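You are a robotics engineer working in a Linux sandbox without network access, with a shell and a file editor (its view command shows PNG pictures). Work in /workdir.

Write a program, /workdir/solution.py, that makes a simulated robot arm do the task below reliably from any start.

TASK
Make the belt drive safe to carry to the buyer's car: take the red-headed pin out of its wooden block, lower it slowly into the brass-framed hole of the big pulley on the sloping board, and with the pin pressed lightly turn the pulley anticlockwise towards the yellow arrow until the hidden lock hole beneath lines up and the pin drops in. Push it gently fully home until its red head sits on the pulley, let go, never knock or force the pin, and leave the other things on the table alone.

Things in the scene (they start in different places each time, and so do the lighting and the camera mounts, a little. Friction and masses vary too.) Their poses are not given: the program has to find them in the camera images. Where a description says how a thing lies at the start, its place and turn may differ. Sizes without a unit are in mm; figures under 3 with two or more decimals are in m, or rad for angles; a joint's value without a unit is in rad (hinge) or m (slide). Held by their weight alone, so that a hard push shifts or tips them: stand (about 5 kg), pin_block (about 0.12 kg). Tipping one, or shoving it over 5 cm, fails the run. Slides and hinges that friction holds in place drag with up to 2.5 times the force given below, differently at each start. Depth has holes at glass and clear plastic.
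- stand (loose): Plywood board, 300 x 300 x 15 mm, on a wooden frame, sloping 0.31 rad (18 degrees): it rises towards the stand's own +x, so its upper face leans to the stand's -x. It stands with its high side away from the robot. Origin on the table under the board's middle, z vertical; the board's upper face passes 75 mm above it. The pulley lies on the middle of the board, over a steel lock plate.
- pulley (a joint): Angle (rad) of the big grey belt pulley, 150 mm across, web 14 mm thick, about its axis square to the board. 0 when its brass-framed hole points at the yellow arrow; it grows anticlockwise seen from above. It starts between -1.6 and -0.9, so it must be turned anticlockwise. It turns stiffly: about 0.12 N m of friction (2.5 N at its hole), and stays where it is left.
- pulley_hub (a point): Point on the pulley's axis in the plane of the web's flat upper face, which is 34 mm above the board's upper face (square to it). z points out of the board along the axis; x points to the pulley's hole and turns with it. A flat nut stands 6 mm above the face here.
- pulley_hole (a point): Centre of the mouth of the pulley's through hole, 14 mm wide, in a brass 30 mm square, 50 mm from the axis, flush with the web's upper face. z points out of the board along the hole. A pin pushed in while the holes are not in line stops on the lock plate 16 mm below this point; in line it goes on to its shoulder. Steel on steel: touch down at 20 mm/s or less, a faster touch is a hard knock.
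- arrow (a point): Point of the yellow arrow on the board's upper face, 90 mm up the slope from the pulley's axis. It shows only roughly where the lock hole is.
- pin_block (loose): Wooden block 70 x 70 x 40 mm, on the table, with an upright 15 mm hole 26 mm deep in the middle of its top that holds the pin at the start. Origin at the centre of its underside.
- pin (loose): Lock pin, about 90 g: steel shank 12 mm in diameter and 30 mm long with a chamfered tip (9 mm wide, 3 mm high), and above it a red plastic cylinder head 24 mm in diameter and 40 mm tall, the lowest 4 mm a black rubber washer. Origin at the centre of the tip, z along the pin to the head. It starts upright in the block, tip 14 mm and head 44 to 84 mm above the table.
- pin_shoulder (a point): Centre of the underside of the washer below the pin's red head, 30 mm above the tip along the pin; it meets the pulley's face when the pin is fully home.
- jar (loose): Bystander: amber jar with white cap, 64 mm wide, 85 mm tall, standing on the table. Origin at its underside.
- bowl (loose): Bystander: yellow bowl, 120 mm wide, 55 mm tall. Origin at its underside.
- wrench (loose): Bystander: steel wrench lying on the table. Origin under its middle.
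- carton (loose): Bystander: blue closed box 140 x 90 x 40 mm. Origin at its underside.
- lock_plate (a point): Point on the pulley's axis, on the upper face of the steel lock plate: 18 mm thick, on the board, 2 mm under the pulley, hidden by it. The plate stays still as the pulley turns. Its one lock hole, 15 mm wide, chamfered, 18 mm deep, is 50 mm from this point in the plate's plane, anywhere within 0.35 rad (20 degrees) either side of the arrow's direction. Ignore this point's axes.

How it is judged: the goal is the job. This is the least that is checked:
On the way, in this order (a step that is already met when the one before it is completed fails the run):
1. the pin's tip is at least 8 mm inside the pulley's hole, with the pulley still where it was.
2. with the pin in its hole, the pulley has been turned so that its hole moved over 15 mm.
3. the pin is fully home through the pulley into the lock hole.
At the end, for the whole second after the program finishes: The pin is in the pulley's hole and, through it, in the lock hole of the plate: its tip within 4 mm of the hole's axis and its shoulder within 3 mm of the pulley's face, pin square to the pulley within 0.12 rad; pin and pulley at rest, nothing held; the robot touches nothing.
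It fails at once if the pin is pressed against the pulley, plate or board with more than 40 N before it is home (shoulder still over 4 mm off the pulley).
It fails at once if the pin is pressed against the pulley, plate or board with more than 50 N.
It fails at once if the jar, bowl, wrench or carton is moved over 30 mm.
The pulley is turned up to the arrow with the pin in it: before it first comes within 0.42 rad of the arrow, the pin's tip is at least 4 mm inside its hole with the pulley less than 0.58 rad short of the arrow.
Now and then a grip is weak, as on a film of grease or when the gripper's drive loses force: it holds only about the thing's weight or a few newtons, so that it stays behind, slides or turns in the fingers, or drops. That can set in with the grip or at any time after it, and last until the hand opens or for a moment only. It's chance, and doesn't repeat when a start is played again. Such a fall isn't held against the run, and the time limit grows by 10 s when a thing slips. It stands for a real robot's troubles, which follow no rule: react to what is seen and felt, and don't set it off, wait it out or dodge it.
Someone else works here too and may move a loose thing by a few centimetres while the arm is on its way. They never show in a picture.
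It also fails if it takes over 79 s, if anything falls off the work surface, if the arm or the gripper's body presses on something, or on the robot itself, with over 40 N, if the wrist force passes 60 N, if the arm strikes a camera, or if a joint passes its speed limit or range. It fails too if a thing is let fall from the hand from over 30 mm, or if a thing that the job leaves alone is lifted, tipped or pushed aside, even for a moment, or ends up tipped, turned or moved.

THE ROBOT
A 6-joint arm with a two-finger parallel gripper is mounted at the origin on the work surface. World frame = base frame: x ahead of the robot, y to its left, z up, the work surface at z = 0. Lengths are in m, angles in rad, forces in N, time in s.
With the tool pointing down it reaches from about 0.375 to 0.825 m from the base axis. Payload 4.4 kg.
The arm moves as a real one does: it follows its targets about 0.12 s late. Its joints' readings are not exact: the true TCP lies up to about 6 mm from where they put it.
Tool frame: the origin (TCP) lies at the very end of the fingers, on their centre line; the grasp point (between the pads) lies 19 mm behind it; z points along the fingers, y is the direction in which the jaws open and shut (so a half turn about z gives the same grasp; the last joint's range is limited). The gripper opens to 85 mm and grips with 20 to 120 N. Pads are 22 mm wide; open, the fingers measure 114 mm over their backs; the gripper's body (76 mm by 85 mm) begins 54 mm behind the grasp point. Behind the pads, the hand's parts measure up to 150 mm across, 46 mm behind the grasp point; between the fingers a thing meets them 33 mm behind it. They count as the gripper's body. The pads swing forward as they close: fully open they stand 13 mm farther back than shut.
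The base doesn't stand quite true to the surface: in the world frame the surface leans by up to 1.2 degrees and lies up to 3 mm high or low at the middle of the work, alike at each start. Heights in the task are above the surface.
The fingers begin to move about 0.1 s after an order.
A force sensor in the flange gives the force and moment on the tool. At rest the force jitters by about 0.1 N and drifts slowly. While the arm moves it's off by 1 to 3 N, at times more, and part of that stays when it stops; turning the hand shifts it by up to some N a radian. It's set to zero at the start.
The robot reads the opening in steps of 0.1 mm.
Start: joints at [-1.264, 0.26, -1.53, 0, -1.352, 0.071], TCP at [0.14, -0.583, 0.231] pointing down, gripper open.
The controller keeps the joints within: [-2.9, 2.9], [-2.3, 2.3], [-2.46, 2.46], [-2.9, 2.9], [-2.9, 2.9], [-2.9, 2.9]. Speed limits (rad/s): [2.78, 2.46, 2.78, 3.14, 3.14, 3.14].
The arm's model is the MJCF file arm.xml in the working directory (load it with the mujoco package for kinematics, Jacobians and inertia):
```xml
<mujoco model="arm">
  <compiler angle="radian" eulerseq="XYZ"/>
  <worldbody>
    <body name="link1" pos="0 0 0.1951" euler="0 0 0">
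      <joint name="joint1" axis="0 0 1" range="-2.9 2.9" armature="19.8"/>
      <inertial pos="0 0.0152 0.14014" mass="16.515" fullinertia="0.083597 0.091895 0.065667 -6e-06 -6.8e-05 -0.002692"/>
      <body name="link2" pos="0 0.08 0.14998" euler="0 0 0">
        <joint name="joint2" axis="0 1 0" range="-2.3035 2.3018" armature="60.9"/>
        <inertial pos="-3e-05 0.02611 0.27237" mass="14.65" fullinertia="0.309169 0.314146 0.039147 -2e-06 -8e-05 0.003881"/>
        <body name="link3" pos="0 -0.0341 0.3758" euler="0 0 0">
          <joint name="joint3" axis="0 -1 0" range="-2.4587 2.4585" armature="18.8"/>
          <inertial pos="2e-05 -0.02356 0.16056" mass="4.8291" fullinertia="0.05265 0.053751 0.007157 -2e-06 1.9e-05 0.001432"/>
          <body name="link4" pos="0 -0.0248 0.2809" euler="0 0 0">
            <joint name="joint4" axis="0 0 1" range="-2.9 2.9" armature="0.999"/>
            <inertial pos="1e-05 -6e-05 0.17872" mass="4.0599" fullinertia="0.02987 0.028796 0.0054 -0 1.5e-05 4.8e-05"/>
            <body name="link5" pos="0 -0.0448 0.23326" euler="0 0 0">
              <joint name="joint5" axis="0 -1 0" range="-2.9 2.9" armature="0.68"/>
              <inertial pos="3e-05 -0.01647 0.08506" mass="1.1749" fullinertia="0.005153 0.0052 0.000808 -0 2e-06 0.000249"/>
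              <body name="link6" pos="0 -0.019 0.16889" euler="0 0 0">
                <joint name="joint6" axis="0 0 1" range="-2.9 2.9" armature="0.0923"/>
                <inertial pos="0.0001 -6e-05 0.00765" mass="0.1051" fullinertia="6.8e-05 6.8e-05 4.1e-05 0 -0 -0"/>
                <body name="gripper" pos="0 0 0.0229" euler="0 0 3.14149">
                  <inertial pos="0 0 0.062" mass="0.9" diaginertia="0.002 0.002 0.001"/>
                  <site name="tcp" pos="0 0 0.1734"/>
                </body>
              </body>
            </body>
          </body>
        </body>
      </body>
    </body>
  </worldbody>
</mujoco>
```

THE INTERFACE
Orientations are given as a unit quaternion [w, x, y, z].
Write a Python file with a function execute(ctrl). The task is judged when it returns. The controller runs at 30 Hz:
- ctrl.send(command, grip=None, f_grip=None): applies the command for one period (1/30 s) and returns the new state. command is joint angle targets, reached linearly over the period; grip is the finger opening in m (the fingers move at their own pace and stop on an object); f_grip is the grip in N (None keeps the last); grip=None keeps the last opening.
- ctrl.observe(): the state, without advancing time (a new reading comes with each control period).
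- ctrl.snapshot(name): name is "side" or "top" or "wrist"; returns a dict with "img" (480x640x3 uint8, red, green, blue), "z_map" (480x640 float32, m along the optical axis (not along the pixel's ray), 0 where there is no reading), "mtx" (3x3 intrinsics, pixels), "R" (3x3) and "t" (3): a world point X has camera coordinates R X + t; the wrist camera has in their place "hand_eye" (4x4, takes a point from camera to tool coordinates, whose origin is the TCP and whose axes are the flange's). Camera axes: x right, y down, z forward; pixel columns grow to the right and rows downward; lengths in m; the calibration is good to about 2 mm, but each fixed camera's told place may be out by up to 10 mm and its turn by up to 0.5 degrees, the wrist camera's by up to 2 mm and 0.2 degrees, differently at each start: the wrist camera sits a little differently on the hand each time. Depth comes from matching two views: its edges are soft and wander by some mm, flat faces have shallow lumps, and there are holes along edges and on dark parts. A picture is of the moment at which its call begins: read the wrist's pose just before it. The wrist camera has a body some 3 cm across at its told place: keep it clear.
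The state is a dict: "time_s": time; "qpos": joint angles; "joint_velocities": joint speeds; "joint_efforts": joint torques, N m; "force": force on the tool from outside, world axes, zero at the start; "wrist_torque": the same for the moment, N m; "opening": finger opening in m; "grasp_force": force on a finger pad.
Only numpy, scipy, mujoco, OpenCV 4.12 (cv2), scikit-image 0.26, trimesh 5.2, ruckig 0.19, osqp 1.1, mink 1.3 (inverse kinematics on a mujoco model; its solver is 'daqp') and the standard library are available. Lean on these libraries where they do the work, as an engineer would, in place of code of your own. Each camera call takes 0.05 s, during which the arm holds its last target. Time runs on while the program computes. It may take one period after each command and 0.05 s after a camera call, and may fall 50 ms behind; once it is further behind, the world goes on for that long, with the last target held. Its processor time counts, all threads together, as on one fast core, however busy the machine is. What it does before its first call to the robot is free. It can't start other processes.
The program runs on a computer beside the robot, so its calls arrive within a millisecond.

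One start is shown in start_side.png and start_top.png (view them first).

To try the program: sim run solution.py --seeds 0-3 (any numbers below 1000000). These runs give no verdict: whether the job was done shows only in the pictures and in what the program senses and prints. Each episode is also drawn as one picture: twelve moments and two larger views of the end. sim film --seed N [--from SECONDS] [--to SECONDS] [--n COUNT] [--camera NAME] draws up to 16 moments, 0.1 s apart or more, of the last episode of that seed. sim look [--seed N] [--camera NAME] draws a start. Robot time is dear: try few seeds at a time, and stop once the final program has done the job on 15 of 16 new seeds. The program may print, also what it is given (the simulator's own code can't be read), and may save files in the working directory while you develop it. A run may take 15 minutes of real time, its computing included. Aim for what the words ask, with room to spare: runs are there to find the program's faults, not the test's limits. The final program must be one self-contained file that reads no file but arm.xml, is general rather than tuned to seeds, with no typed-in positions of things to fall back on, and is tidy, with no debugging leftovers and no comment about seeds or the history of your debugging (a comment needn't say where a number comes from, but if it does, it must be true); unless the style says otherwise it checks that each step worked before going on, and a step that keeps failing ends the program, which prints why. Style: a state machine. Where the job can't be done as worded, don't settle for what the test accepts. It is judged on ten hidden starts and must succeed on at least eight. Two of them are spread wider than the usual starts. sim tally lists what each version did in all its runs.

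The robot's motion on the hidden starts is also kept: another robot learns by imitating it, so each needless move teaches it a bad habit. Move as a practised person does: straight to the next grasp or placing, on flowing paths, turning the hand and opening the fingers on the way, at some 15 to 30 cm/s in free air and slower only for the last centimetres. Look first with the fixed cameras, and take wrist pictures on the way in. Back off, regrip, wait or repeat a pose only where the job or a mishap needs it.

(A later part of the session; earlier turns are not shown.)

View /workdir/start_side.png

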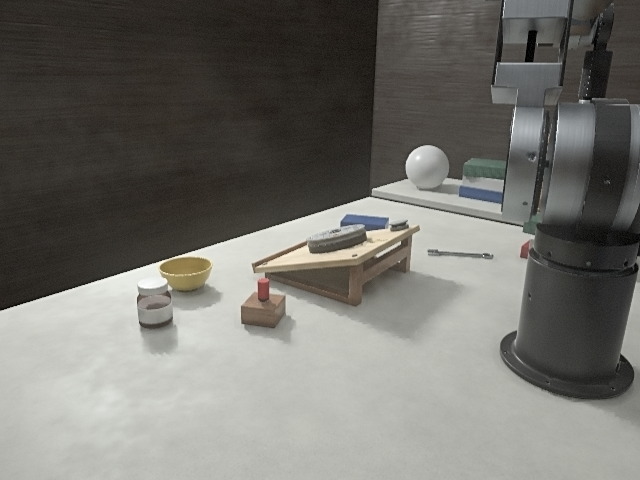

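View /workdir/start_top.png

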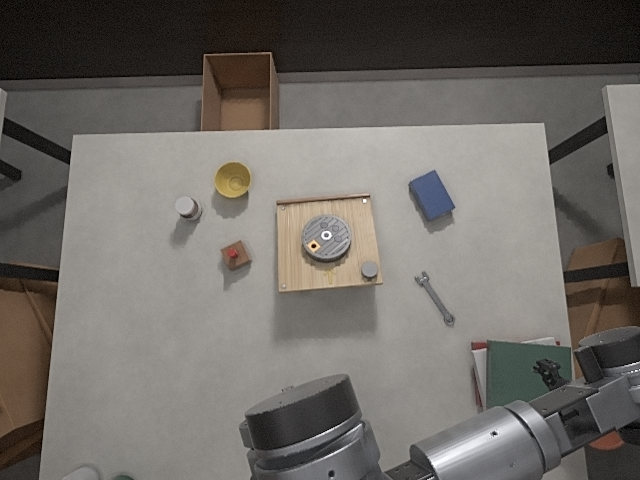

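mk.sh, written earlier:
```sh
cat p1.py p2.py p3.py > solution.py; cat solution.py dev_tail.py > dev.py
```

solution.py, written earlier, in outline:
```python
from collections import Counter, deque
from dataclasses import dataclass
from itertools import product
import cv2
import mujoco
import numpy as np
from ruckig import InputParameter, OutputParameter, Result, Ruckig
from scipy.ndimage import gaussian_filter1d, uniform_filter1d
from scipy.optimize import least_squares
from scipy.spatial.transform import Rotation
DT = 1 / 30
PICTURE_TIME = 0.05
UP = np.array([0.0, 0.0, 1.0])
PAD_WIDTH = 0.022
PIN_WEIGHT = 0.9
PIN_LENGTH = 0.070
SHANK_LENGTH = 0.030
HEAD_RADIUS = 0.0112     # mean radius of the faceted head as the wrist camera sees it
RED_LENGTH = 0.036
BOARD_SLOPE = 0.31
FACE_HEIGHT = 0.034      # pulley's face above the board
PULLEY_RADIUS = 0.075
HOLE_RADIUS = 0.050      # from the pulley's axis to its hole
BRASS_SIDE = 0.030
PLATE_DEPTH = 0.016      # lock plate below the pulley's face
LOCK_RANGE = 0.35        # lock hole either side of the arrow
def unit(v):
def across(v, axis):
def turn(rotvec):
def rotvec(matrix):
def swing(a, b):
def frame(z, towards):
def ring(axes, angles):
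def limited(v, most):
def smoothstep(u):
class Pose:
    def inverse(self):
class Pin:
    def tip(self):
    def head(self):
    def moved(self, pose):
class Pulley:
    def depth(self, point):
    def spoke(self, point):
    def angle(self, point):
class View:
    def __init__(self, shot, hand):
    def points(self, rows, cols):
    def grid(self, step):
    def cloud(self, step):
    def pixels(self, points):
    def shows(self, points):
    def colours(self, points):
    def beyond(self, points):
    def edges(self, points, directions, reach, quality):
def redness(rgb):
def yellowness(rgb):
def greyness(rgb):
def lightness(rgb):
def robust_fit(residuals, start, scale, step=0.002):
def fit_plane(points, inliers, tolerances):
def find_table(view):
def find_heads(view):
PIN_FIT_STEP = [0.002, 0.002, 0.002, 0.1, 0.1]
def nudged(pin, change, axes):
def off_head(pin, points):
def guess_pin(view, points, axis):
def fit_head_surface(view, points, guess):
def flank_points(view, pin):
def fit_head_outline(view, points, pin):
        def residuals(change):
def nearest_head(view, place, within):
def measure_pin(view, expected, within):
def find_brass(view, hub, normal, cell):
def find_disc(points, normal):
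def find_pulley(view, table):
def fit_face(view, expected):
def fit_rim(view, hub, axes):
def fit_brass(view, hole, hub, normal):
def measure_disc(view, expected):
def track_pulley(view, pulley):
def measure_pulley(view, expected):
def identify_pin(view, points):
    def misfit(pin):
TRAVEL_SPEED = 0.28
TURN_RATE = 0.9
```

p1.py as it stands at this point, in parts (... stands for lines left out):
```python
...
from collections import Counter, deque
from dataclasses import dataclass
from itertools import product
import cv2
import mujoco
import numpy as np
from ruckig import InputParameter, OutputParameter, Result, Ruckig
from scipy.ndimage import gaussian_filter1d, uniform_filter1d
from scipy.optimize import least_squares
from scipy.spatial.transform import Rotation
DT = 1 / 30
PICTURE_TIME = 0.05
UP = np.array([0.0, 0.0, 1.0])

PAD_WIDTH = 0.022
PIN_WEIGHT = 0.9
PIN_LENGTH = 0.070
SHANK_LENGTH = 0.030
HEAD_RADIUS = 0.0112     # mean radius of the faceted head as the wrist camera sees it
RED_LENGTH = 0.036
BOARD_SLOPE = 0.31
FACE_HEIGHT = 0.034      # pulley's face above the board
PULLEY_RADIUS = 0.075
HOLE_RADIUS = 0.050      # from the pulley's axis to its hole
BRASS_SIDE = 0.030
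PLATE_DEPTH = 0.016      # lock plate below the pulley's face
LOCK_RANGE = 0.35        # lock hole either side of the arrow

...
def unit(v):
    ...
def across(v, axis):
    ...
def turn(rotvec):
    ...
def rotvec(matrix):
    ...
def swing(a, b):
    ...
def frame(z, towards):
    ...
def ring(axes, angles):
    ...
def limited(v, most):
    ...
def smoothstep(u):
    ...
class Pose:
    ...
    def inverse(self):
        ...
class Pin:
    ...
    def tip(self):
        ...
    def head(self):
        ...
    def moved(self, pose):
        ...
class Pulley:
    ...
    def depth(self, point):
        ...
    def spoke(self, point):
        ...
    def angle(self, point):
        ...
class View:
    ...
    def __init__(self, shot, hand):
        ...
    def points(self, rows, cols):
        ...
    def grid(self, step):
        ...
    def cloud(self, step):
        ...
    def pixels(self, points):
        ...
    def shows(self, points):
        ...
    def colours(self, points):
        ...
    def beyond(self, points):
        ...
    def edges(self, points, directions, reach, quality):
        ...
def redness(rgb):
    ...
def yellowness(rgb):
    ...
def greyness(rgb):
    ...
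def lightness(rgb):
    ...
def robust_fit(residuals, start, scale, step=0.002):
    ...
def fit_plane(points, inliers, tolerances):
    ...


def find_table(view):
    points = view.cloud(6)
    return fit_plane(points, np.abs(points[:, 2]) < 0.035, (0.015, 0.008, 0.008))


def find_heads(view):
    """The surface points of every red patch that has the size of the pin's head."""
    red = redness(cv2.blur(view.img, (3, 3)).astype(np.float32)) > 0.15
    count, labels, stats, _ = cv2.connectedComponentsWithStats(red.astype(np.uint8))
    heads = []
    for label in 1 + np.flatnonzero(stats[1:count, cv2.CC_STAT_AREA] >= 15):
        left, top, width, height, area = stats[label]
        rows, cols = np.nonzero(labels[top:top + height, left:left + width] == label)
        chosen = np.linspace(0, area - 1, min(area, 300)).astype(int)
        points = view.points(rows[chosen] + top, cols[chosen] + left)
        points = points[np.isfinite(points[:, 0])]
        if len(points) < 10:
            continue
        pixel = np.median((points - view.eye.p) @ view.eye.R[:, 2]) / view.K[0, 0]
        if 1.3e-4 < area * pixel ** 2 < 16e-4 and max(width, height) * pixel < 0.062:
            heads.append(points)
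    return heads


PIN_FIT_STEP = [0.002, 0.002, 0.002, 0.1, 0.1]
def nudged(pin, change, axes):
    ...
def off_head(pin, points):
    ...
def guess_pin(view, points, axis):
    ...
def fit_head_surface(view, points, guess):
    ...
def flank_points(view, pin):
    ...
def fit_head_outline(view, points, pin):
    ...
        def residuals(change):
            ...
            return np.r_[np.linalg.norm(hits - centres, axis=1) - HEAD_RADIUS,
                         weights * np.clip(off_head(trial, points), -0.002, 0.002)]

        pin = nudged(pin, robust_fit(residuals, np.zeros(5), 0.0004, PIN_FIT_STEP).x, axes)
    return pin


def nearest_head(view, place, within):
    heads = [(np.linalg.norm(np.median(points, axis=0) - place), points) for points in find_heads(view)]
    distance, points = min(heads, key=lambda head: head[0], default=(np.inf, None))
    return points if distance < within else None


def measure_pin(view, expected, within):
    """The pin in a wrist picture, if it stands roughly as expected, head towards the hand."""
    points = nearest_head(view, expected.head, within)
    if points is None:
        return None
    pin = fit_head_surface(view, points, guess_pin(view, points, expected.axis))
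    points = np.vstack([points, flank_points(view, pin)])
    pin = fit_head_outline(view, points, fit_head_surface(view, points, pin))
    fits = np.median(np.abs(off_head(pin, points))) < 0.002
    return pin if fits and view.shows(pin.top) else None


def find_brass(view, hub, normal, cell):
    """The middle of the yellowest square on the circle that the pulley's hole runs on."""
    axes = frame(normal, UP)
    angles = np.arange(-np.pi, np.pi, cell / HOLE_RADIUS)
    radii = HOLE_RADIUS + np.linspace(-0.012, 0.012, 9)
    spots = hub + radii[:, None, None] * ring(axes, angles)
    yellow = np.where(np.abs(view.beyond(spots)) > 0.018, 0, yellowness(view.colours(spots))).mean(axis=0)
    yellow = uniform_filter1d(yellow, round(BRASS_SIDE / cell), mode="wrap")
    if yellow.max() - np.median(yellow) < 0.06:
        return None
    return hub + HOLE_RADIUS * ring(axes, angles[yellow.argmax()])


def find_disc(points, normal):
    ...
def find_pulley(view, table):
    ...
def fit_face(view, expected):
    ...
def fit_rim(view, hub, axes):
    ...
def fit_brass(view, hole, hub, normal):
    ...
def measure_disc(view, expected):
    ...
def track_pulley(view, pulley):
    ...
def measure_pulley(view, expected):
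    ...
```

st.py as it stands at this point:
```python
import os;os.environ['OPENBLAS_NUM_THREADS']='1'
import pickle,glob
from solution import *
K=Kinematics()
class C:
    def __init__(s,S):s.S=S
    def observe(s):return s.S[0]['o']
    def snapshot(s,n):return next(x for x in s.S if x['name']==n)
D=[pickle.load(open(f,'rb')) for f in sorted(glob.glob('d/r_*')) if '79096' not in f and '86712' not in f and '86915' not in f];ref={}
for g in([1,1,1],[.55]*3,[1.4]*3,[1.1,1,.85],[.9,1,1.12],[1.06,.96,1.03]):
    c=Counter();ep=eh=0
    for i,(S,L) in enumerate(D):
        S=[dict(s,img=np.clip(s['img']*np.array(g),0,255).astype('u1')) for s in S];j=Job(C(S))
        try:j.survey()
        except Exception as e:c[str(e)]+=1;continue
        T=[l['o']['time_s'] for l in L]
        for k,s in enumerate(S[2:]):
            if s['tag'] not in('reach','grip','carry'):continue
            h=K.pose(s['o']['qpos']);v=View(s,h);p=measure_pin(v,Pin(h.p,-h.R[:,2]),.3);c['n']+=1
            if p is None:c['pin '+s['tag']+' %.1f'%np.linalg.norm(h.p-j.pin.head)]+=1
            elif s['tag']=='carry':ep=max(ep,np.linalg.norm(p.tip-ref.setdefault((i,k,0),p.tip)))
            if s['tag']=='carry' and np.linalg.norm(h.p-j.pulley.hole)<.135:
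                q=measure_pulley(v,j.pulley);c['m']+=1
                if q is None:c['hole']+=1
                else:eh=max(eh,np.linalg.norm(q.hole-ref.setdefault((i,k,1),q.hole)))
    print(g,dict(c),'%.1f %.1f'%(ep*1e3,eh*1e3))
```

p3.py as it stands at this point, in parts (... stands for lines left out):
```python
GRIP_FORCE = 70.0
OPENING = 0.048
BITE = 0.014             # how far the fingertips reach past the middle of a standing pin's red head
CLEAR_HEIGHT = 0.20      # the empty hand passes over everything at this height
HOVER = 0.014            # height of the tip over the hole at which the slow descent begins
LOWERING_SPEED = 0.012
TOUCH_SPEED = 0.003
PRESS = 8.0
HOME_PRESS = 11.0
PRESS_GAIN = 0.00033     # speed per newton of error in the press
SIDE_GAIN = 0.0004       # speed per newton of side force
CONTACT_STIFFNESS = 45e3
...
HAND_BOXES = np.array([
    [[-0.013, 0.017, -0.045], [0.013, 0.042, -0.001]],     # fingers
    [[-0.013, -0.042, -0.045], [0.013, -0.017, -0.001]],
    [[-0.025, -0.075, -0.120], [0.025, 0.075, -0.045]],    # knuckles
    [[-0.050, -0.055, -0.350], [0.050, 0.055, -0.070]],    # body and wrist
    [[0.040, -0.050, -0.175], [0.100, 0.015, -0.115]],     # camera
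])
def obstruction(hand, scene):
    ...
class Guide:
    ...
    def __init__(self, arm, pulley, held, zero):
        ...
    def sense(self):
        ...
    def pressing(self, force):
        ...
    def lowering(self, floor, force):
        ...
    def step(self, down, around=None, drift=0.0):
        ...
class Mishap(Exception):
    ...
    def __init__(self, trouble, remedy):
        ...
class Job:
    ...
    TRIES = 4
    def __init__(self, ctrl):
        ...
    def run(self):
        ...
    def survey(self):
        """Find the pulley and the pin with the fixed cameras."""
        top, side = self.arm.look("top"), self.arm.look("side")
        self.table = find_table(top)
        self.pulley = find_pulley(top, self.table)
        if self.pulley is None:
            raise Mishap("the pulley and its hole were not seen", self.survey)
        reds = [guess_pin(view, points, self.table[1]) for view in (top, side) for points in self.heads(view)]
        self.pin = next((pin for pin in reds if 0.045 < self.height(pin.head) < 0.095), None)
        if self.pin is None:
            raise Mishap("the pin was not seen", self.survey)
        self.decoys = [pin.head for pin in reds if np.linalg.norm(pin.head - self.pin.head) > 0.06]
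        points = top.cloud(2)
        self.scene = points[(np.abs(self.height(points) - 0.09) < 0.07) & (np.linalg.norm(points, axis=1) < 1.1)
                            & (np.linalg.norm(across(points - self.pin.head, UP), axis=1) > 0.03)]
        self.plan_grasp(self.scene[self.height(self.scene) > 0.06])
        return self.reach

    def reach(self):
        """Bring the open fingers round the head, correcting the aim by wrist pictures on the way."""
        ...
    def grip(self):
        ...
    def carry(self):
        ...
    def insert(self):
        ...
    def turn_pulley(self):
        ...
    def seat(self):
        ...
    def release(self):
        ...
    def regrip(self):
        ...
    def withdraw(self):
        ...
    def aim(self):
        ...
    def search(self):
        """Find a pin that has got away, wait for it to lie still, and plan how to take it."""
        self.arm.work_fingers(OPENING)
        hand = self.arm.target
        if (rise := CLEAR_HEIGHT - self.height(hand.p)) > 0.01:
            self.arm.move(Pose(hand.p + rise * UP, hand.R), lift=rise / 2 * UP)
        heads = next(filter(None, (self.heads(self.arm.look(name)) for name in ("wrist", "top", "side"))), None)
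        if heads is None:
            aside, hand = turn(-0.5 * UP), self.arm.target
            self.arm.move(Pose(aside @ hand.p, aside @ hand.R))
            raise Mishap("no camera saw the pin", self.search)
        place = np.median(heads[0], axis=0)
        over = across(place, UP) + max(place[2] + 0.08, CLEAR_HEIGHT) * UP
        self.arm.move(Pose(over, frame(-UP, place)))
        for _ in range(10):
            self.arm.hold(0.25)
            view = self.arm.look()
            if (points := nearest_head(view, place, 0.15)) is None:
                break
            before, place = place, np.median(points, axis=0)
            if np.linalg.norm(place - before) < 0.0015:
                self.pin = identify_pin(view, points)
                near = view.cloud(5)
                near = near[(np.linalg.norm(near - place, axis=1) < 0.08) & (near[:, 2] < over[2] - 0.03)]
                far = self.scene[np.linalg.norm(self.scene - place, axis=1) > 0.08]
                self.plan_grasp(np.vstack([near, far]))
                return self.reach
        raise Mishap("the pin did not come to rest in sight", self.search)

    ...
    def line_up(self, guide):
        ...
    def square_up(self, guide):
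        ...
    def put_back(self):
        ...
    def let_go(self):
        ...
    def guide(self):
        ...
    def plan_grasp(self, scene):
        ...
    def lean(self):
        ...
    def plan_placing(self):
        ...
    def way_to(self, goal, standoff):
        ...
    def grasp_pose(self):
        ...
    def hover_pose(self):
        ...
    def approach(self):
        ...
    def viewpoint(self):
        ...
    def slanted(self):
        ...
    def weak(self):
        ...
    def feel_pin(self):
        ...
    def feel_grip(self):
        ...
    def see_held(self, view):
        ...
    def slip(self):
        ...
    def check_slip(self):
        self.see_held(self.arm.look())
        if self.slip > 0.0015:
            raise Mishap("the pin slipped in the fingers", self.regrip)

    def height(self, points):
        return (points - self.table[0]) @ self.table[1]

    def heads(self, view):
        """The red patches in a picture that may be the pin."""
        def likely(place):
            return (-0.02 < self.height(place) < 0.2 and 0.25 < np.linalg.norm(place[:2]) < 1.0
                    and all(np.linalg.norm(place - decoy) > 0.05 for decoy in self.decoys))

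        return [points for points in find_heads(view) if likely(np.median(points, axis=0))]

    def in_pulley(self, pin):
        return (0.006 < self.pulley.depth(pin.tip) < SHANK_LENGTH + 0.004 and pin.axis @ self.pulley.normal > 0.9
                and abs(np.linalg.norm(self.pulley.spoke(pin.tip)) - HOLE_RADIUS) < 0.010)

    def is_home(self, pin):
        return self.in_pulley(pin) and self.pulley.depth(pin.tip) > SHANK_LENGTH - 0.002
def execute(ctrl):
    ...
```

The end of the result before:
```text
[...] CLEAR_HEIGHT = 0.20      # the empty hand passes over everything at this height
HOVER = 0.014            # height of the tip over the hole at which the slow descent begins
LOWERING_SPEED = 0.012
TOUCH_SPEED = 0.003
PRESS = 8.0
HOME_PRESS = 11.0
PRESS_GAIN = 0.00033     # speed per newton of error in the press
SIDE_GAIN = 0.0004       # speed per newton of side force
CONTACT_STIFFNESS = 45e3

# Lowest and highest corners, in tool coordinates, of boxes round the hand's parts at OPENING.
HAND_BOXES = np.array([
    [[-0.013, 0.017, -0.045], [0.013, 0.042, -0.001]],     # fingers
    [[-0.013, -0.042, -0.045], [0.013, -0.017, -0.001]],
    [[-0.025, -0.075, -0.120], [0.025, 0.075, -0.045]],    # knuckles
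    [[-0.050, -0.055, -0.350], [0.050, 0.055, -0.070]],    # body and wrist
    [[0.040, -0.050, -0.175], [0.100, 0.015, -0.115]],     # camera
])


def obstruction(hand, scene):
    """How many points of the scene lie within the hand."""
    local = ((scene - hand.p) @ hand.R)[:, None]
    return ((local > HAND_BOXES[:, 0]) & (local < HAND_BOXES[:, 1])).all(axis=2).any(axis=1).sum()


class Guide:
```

```bash
cd /workdir; python3 - <<'E'
s=open('p1.py').read()
s=s.replace('''    yellow = np.where(np.abs(view.beyond(spots)) > 0.018, 0, yellowness(view.colours(spots))).mean(axis=0)
''','''    yellow = yellowness(view.colours(spots))
    yellow = np.where(np.abs(view.beyond(spots)) < 0.018, yellow - np.median(yellow), 0).mean(axis=0)
''')
open('p1.py','w').write(s)
E
sh mk.sh; sed -i "s/else:eh=max(eh,np.linalg.norm(q.hole-ref.setdefault((i,k,1),q.hole)))/else:r=ref.setdefault((i,k,1),q);e=np.linalg.norm(q.hole-r.hole);eh=max(eh,e);e>.002 and print(i,k,q.hole-r.hole,q.hub-r.hub,cv2.imwrite('a.png',s['img'][...,::-1]))/" st.py; python3 st.py
```

```text
[1, 1, 1] {'n': 105, 'm': 22, 'hole': 1} 0.0 0.0
[0.55, 0.55, 0.55] {'n': 105, 'm': 22} 0.6 0.1
[1.4, 1.4, 1.4] {'n': 105, 'm': 22} 0.4 0.9
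[1.1, 1, 0.85] {'n': 105, 'm': 22, 'hole': 1} 0.4 0.8
[0.9, 1, 1.12] {'n': 105, 'm': 22} 0.4 0.7
[1.06, 0.96, 1.03] {'n': 105, 'm': 22} 0.5 0.1
```

```bash
cd /workdir; sed -i "s/c\['hole'\]+=1/c['hole %d %.1f'%(i,s['o']['time_s'])]+=1/" st.py; python3 st.py | head -1; sim run solution.py --seeds 100-107 | python3 summ.py
```

```text
[1, 1, 1] {'n': 105, 'm': 22, 'hole 2 8.3': 1} 0.0 0.0
seed 100: ran (22.17 s)  {'wrist_N': 11.89, 'joint_speed': 0.24}
    0.0 s survey | 0.0 s reach | 5.2 s grip | 5.6 s carry | 9.3 s insert | 12.5 s turn_pulley | 16.9 s seat | 18.8 s release | Done: the pin is home, 30.3 mm deep, +0.07 rad from the arrow.
seed 101: ran (24.33 s)  {'wrist_N': 14.08, 'joint_speed': 0.31}
    0.0 s survey | 0.0 s reach | 5.2 s grip | 5.6 s carry | 9.5 s insert | 12.6 s turn_pulley | 19.1 s seat | 21.0 s release | Done: the pin is home, 30.0 mm deep, +0.30 rad from the arrow.
seed 102: ran (23.57 s)  {'wrist_N': 13.16, 'joint_speed': 0.26}; upsets: ['stand was moved 26 mm at 9.3 s']
    0.0 s survey | 0.0 s reach | 5.5 s grip | 5.9 s carry | 10.3 s insert | 13.4 s turn_pulley | 17.6 s seat | 19.8 s release | Done: the pin is home, 30.0 mm deep, -0.03 rad from the arrow.
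seed 103: ran (24.3 s)  {'wrist_N': 14.44, 'joint_speed': 0.27}; upsets: ['stand was moved 18 mm at 12.1 s']
    0.0 s survey | 0.0 s reach | 5.4 s grip | 5.8 s carry | 7.5 s the pin slipped as it was lifted | 7.5 s regrip | 8.1 s grip | 8.9 s carry | 13.2 s insert | 16.2 s turn_pulley | 19.1 s seat | 21.0 s release | Done: the pin is home, 29.9 mm deep, -0.26 rad from the arrow.
seed 104: ran (23.6 s)  {'wrist_N': 12.98, 'joint_speed': 0.26}
    0.0 s survey | 0.0 s reach | 5.5 s grip | 5.9 s carry | 9.5 s insert | 12.7 s turn_pulley | 18.5 s seat | 20.3 s release | Done: the pin is home, 30.2 mm deep, +0.19 rad from the arrow.
seed 105: ran (22.37 s)  {'wrist_N': 12.78, 'joint_speed': 0.25}; upsets: ['stand was moved 29 mm at 8.5 s']
    0.0 s survey | 0.0 s reach | 5.2 s grip | 5.6 s carry | 9.2 s insert | 13.3 s turn_pulley | 17.3 s seat | 19.0 s release | Done: the pin is home, 30.0 mm deep, -0.19 rad from the arrow.
seed 106: ran (20.37 s)  {'wrist_N': 13.24, 'joint_speed': 0.25}
    0.0 s survey | 0.0 s reach | 5.0 s grip | 5.4 s carry | 8.9 s insert | 12.1 s turn_pulley | 14.9 s seat | 16.6 s release | Done: the pin is home, 30.2 mm deep, -0.23 rad from the arrow.
seed 107: ran (26.42 s)  {'wrist_N': 12.92, 'joint_speed': 0.26}
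    0.0 s survey | 0.0 s reach | 5.4 s grip | 5.8 s carry | 9.7 s insert | 13.0 s regrip | 13.6 s grip | 14.8 s insert | 18.1 s turn_pulley | 21.3 s seat | 23.1 s release | Done: the pin is home, 30.1 mm deep, -0.29 rad from the arrow. | 8 run
```

```bash
cd /workdir; sim film --seed 103 --from 5.9 --to 8.2 --n 12 --camera wrist; sim film --seed 107 --from 6 --to 13.4 --n 12 --camera wrist; sim run dev.py --seeds 103,107 | python3 summ.py; ls -t pics | head
```

```text
picture: /workdir/pics/part_0_103.png
picture: /workdir/pics/part_1_107.png
seed 103: ran (21.73 s)  {'wrist_N': 11.8, 'joint_speed': 0.27}; upsets: ['stand was moved 18 mm at 8.9 s']
    0.0 s survey | 0.0 s reach | 5.4 s grip | 5.8 s carry | 10.1 s insert | 13.2 s turn_pulley | 16.0 s seat | 18.0 s release | Done: the pin is home, 30.0 mm deep, -0.26 rad from the arrow. | d/r_54268.pkl
    lift-lat 1.7 maxdt 0.08; insert: side 1.5 press 6.4 v@mouth 14 v@plate 4 d 16.2; turn: press 7.4 max 10.1 side 1.4 drag 6.0; seat: press 10.5 lat 4.1 v 16
seed 107: ran (22.13 s)  {'wrist_N': 13.5, 'joint_speed': 0.26}
    0.0 s survey | 0.0 s reach | 5.4 s grip | 5.8 s carry | 9.7 s insert | 13.0 s turn_pulley | 16.4 s seat | 18.4 s release | Done: the pin is home, 30.4 mm deep, -0.28 rad from the arrow. | d/r_90504.pkl | 2 run
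    lift-lat 1.3 maxdt 0.08; insert: side 1.7 press 6.2 v@mouth 13 v@plate 4 d 16.7; turn: press 7.6 max 15.9 side 3.1 drag 8.9; seat: press 10.5 lat 6.6 v 18
film_40_107.png
film_40_103.png
part_1_107.png
part_0_103.png
film_38_107.png
film_38_106.png
film_38_105.png
film_38_104.png
film_38_103.png
film_38_102.png
```

View /workdir/pics/part_0_103.png

View /workdir/pics/part_1_107.png

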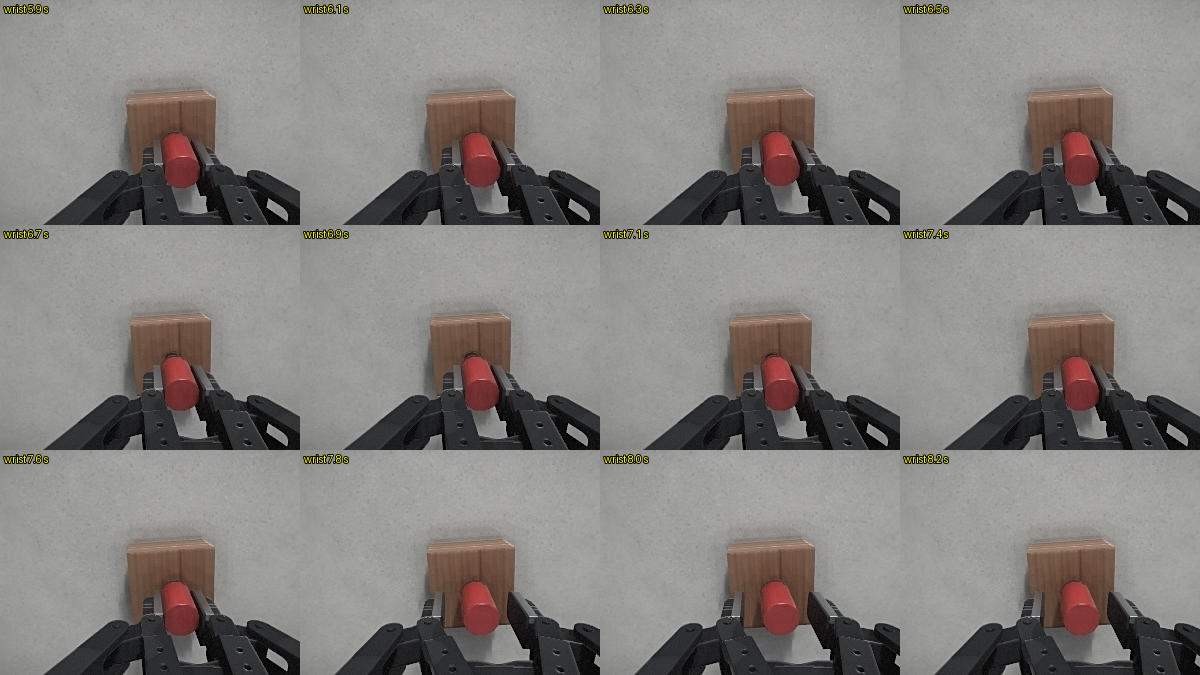

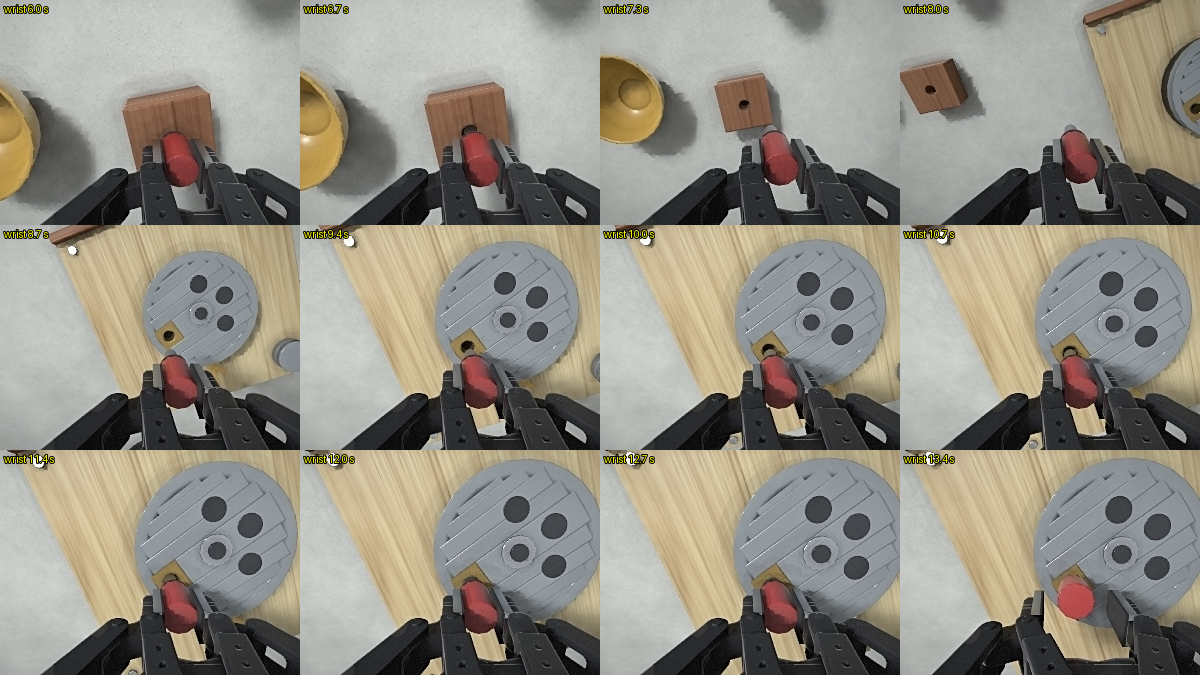

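```bash
cd /workdir; cat > sl.py <<'E'
import pickle,glob
from solution import *
np.set_printoptions(precision=1,suppress=True,linewidth=200,floatmode='fixed')
for f in sorted(glob.glob('d/r_*')):
    S,L=pickle.load(open(f,'rb'));H=[]
    for l in L:
        if l['held'] and l['st']!='grip' and(not H or (H[-1].top!=l['held']['top']).any()):H.append(Pin(**l['held']))
    print(f,np.array([np.linalg.norm(h.head-H[0].head) for h in H[1:10]])*1e3,np.array([np.linalg.norm(h.tip-H[0].tip) for h in H[1:10]])*1e3)
E
python3 sl.py; sim run solution.py --seeds 108-115 | python3 summ.py
```

```text
d/r_25830.pkl [0.2 0.2 0.2 0.2 0.3 0.2 0.2 0.2] [0.3 0.3 0.2 0.2 0.3 0.2 0.2 0.2]
d/r_45923.pkl [0.3 0.2 0.3 0.3 0.3 0.2 0.4 0.2] [0.3 0.3 0.3 0.3 0.3 0.2 0.4 0.2]
d/r_46291.pkl [0.1 0.2 0.2 0.2 0.2 0.1 0.2 0.2] [0.1 0.5 0.3 0.2 0.2 0.4 0.3 0.6]
d/r_53571.pkl [0.3 0.2 0.2 0.2 0.3 0.1 0.2 0.1] [0.3 0.2 0.3 0.2 0.3 0.1 0.4 0.1]
d/r_54268.pkl [0.1 0.1 0.1 0.2 0.1 0.1 0.2 0.1] [0.1 0.4 0.2 0.3 0.2 0.1 0.2 0.2]
d/r_61979.pkl [0.1 0.1 0.1 0.1 0.1 0.2 0.1 0.1] [0.1 0.2 0.1 0.1 0.1 0.2 0.1 0.1]
d/r_65642.pkl [0.1 0.2 0.2 0.3 0.2 0.2 0.2 0.2 1.7] [0.2 0.2 0.2 0.3 0.2 0.2 0.2 0.2 1.8]
d/r_66933.pkl [0.1 0.2 0.2 0.2 0.2 0.1 0.3 0.2 0.2] [0.2 0.2 0.2 0.2 0.2 0.1 0.3 0.2 0.2]
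d/r_72935.pkl [0.1 0.1 0.1 0.1 0.1 0.1 1.0 0.8 0.7] [ 0.0  0.2  0.1  0.1  0.1  0.1  4.1 11.5 11.2]
d/r_74792.pkl [ 6.1 15.4  0.8  0.8  0.7  0.7  0.7  0.6  0.7] [ 6.1 15.4  0.8  0.8  0.7  0.7  0.7  0.6  0.7]
d/r_79096.pkl [ 0.2 11.0 12.3 12.2 12.1 12.2 12.5 12.4 12.2] [ 0.2 49.1 48.2 48.5 48.3 48.4 49.2 48.8 48.8]
d/r_79576.pkl [0.1 0.2 0.1 0.1 0.1 0.2 0.1 0.1] [0.2 0.2 0.2 0.2 0.3 0.3 0.3 0.1]
d/r_86712.pkl [0.1] [0.2]
d/r_86915.pkl [0.0 0.1 0.1 0.1 0.1 0.3] [0.2 0.2 0.3 0.3 0.3 0.4]
d/r_90504.pkl [0.1 0.2 0.2 0.2 0.2 0.1 0.2 0.1] [0.1 0.2 0.2 0.2 0.1 0.1 0.2 0.2]
d/r_91197.pkl [0.1 0.2 0.2 0.3 0.2 0.2 0.3 0.2] [0.2 0.2 0.2 0.3 0.3 0.2 0.3 0.3]
seed 108: ran (22.4 s)  {'wrist_N': 12.41, 'joint_speed': 0.26}; upsets: ['stand was moved 27 mm at 2.3 s']
    0.0 s survey | 0.0 s reach | 5.8 s grip | 6.2 s carry | 10.6 s insert | 13.6 s turn_pulley | 17.3 s seat | 19.1 s release | Done: the pin is home, 29.8 mm deep, -0.29 rad from the arrow.
seed 109: ran (21.87 s)  {'wrist_N': 12.95, 'joint_speed': 0.26}
    0.0 s survey | 0.0 s reach | 5.5 s grip | 5.9 s carry | 9.8 s insert | 12.9 s turn_pulley | 16.5 s seat | 18.1 s release | Done: the pin is home, 30.0 mm deep, -0.21 rad from the arrow.
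seed 110: ran (24.83 s)  {'wrist_N': 15.92, 'joint_speed': 0.26}
    0.0 s survey | 0.0 s reach | 5.2 s grip | 5.7 s carry | 9.4 s insert | 12.7 s turn_pulley | 19.2 s seat | 21.1 s release | Done: the pin is home, 30.1 mm deep, +0.27 rad from the arrow.
seed 111: ran (21.73 s)  {'wrist_N': 14.31, 'joint_speed': 0.27}
    0.0 s survey | 0.0 s reach | 5.2 s grip | 5.6 s carry | 9.9 s insert | 13.0 s turn_pulley | 16.1 s seat | 18.0 s release | Done: the pin is home, 30.1 mm deep, -0.27 rad from the arrow.
seed 112: ran (23.13 s)  {'wrist_N': 11.65, 'joint_speed': 0.49}
    0.0 s survey | 0.0 s reach | 4.8 s grip | 5.2 s carry | 8.7 s insert | 11.9 s turn_pulley | 17.4 s seat | 19.4 s release | Done: the pin is home, 30.3 mm deep, +0.02 rad from the arrow.
seed 113: ran (29.98 s)  {'wrist_N': 13.44, 'joint_speed': 0.26}
    0.0 s survey | 0.0 s reach | 5.7 s grip | 6.1 s carry | 9.9 s insert | 13.1 s regrip | 13.7 s grip | 14.8 s insert | 17.9 s turn_pulley | 24.4 s seat | 26.2 s release | Done: the pin is home, 29.9 mm deep, +0.36 rad from the arrow.
seed 114: ran (24.13 s)  {'wrist_N': 20.81, 'joint_speed': 0.26}
    0.0 s survey | 0.0 s reach | 5.3 s grip | 5.8 s carry | 10.3 s insert | 13.5 s turn_pulley | 18.6 s seat | 20.4 s release | Done: the pin is home, 29.9 mm deep, +0.12 rad from the arrow.
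seed 115: ran (1.7 s)  {'wrist_N': 0.08, 'joint_speed': 0.0}
    0.0 s survey | 0.0 s the pin was not seen | 0.0 s survey | 0.0 s the pin was not seen | 0.0 s survey | 0.0 s the pin was not seen | 0.0 s survey | 0.0 s the pin was not seen | Stopped: 'survey' failed 4 times; the last time, the pin was not seen. | 8 run
```

```bash
cd /workdir; sim run dev.py --seeds 115 | grep -o 'r_[0-9]*' > n.txt; python3 - <<'E'
import pickle
from solution import *
n=open('n.txt').read().strip();print(n);S,L=pickle.load(open('d/%s.pkl'%n,'rb'))
T=find_table(View(S[0],None));print(T)
for s in S[:2]:
    v=View(s,None);print([(np.median(p,0).round(3),len(p),(guess_pin(v,p,UP).head-T[0])@T[1]) for p in find_heads(v)][-4:])
cv2.imwrite('a.png',np.vstack([np.hstack([s['img'][...,::-1] for s in S[:2]]),np.hstack([cv2.applyColorMap(np.clip(redness(cv2.blur(s['img'],(3,3)).astype('f4'))/.3*255,0,255).astype('u1'),2) for s in S[:2]])]))
E
```

View /workdir/a.png

```text
r_83100
(array([0.40271864, 0.08214568, 0.00188042]), array([ 0.00402566, -0.00586284,  0.99997471]))
[(array([ 0.228, -0.513,  0.032]), 31, np.float64(0.02250859811851129))]
[]
```

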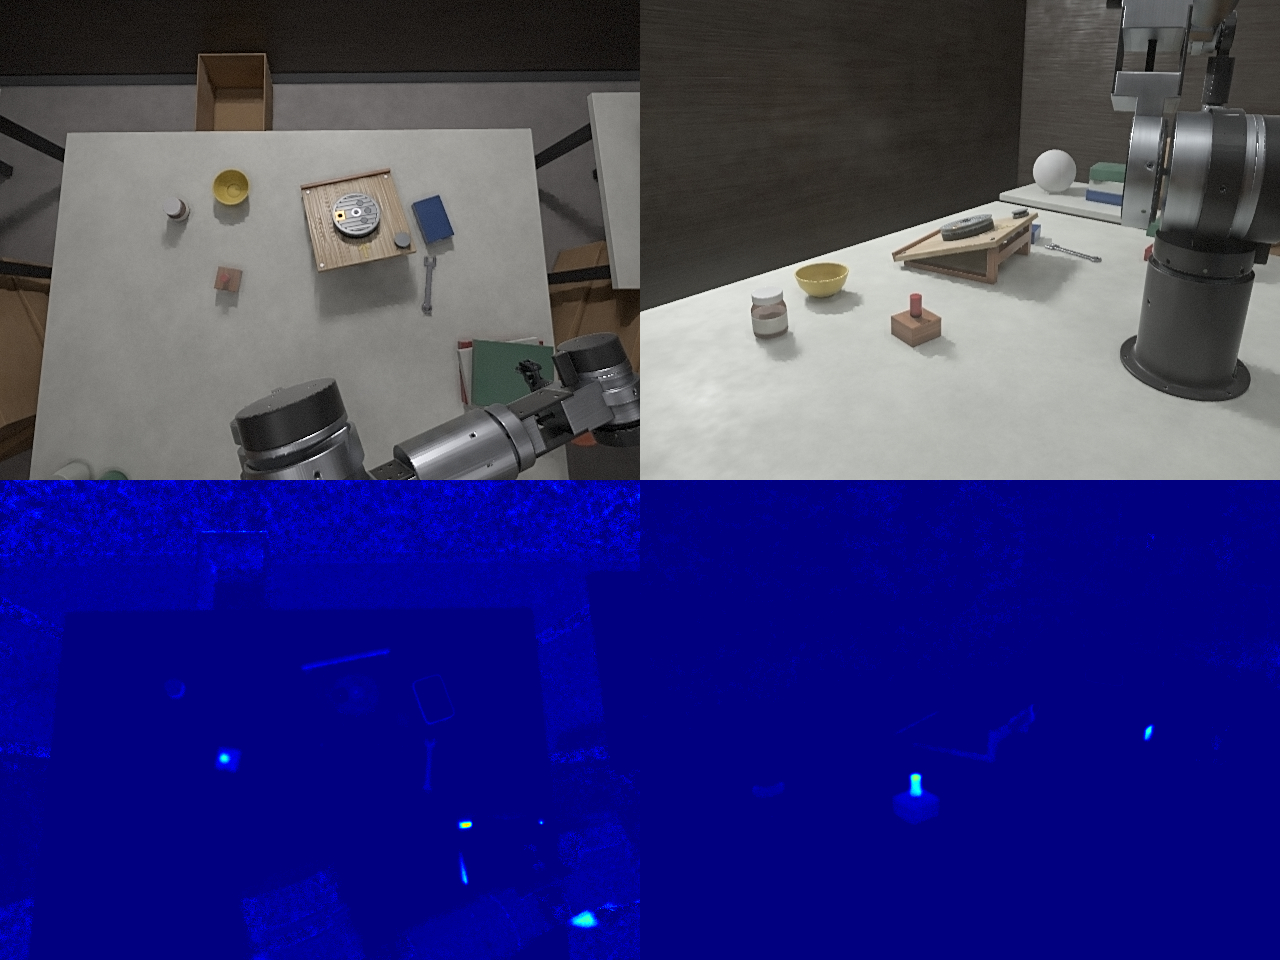

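```bash
cd /workdir; python3 - <<'E'
s=open('p1.py').read()
s=s.replace('''def find_heads(view):
    """The surface points of every red patch that has the size of the pin's head."""''','''RED_LEVELS = (0.15, 0.10, 0.07)   # tried in turn, as glare pales the head; wood can pass the last


def find_heads(view, level):
    """The surface points of every patch of this redness that has the size of the pin's head."""''').replace("astype(np.float32)) > 0.15","astype(np.float32)) > level")
a=s.index("def nearest_head");b=s.index("def measure_pin")
s=s[:a]+'''def nearest_head(view, place, within):
    def distance(points):
        return np.linalg.norm(np.median(points, axis=0) - place)

    for level in RED_LEVELS[:-1]:
        if heads := [points for points in find_heads(view, level) if distance(points) < within]:
            return min(heads, key=distance)
    return None


'''+s[b:]
s=s.replace("BOARD_SLOPE = 0.31\n","BLOCK_HEIGHT = 0.040\nBOARD_SLOPE = 0.31\n")
open('p1.py','w').write(s)
s=open('p3.py').read()
a=s.index("        reds = [guess");b=s.index("        self.scene = points[")
s=s[:a]+'''        points = top.cloud(2)
        reds = [guess_pin(view, head, self.table[1])
                for level, view in product(RED_LEVELS, (top, side)) for head in self.heads(view, level)]
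        self.pin = next((pin for pin in reds if self.in_block(pin, points)), None)
        if self.pin is None:
            raise Mishap("the pin was not seen", self.survey)
        self.decoys = [pin.head for pin in reds if np.linalg.norm(pin.head - self.pin.head) > 0.08]
'''+s[b:]
s=s.replace('''        heads = next(filter(None, (self.heads(self.arm.look(name)) for name in ("wrist", "top", "side"))), None)
        if heads is None:''','''        views = [self.arm.look(name) for name in ("wrist", "top", "side")]
        heads = [head for level, view in product(RED_LEVELS[:-1], views) for head in self.heads(view, level)]
        if not heads:''')
s=s.replace("def heads(self, view):","def heads(self, view, level):").replace("in find_heads(view) if","in find_heads(view, level) if")
s=s.replace("    def in_pulley(self, pin):",'''    def in_block(self, pin, points):
        """Whether the head is as high as it stands at the start, with the block's top around it."""
        around = self.height(points[np.linalg.norm(points[:, :2] - pin.head[:2], axis=1) < 0.035])
        on_block = np.abs(around - BLOCK_HEIGHT) < 0.01
        return 0.045 < self.height(pin.head) < 0.095 and on_block.sum() > 0.25 * len(around)

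    def in_pulley(self, pin):''')
open('p3.py','w').write(s)
s=open('st.py').read()
s=s.replace("[1.06,.96,1.03]):","[1.06,.96,1.03],[.8]*3):").replace("np.array(g),0,255","np.array(g)+(35 if g[0]==.8 else 0),0,255")
s=s.replace("        T=[l","""        if np.linalg.norm(j.pin.head-ref.setdefault(i,j.pin.head))>.03:c['WRONG PIN']+=1
        if g[0]==1:
            P=View(S[0],None).cloud(2);sh=lambda p:(abs(j.height(P[np.linalg.norm(P[:,:2]-p[:2],axis=1)<.035])-.04)<.01).mean().round(2);sv=View(S[1],None)
            print(j.pin.head.round(3),j.height(j.pin.head).round(3),sh(j.pin.head),[float(sh(guess_pin(sv,h,UP).head)) for h in j.heads(sv,.1) if h[:,1].mean()>0],{tuple(d.round(1).tolist()[:2]) for d in j.decoys})
        T=[l""")
open('st.py','w').write(s)
E
sh mk.sh; python3 st.py
```

```text
[0.412 0.214 0.066] 0.067 0.72 [] {(0.2, -0.5), (0.1, -0.5)}
[0.432 0.23  0.075] 0.065 0.74 [0.71] {(0.2, -0.5), (0.1, -0.5), (-0.0, -0.8)}
[0.559 0.184 0.08 ] 0.068 0.73 [0.61] {(0.2, -0.5), (0.1, -0.5), (-0.0, -0.8)}
[0.339 0.275 0.063] 0.061 0.72 [0.44] {(0.2, -0.5), (0.1, -0.5), (-0.0, -0.8)}
[0.37  0.332 0.069] 0.06 0.72 [0.58] {(0.2, -0.5), (0.1, -0.5), (-0.0, -0.8)}
[0.559 0.125 0.062] 0.064 0.74 [0.57] {(0.2, -0.5), (0.1, -0.5), (0.6, -0.0), (-0.0, -0.8)}
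[0.611 0.237 0.048] 0.057 0.7 [0.6] {(0.2, -0.5), (0.1, -0.5), (-0.0, -0.8)}
[0.432 0.152 0.069] 0.064 0.69 [0.61] {(0.2, -0.5), (0.1, -0.5), (-0.0, -0.8)}
[0.398 0.175 0.052] 0.057 0.74 [0.7] {(0.2, -0.5), (0.1, -0.5)}
[0.61  0.196 0.06 ] 0.063 0.69 [0.67] {(0.2, -0.5), (0.1, -0.5), (-0.0, -0.8)}
[0.547 0.181 0.058] 0.057 0.75 [0.76] {(0.2, -0.5), (0.1, -0.5), (-0.0, -0.8)}
[0.436 0.221 0.072] 0.069 0.66 [0.54] {(0.2, -0.5), (0.1, -0.5), (-0.0, -0.8)}
[0.59  0.284 0.046] 0.056 0.71 [0.62] {(0.6, 0.0), (0.1, -0.5), (-0.0, -0.8), (0.2, -0.5), (0.4, -0.2)}
[0.508 0.179 0.066] 0.059 0.71 [0.69] {(0.2, -0.5), (0.1, -0.5), (-0.0, -0.8)}
[1, 1, 1] {'n': 123, 'm': 26, 'hole 2 8.3': 1} 0.0 0.0
[0.55, 0.55, 0.55] {'n': 123, 'm': 26} 0.6 0.1
[1.4, 1.4, 1.4] {'n': 123, 'm': 26} 0.4 0.9
[1.1, 1, 0.85] {'n': 123, 'm': 26, 'hole 2 8.3': 1} 0.4 0.8
[0.9, 1, 1.12] {'n': 123, 'm': 26} 0.4 0.7
[1.06, 0.96, 1.03] {'n': 123, 'm': 26} 0.5 0.1
[0.8, 0.8, 0.8] {'n': 123, 'm': 26} 0.4 1.0
```

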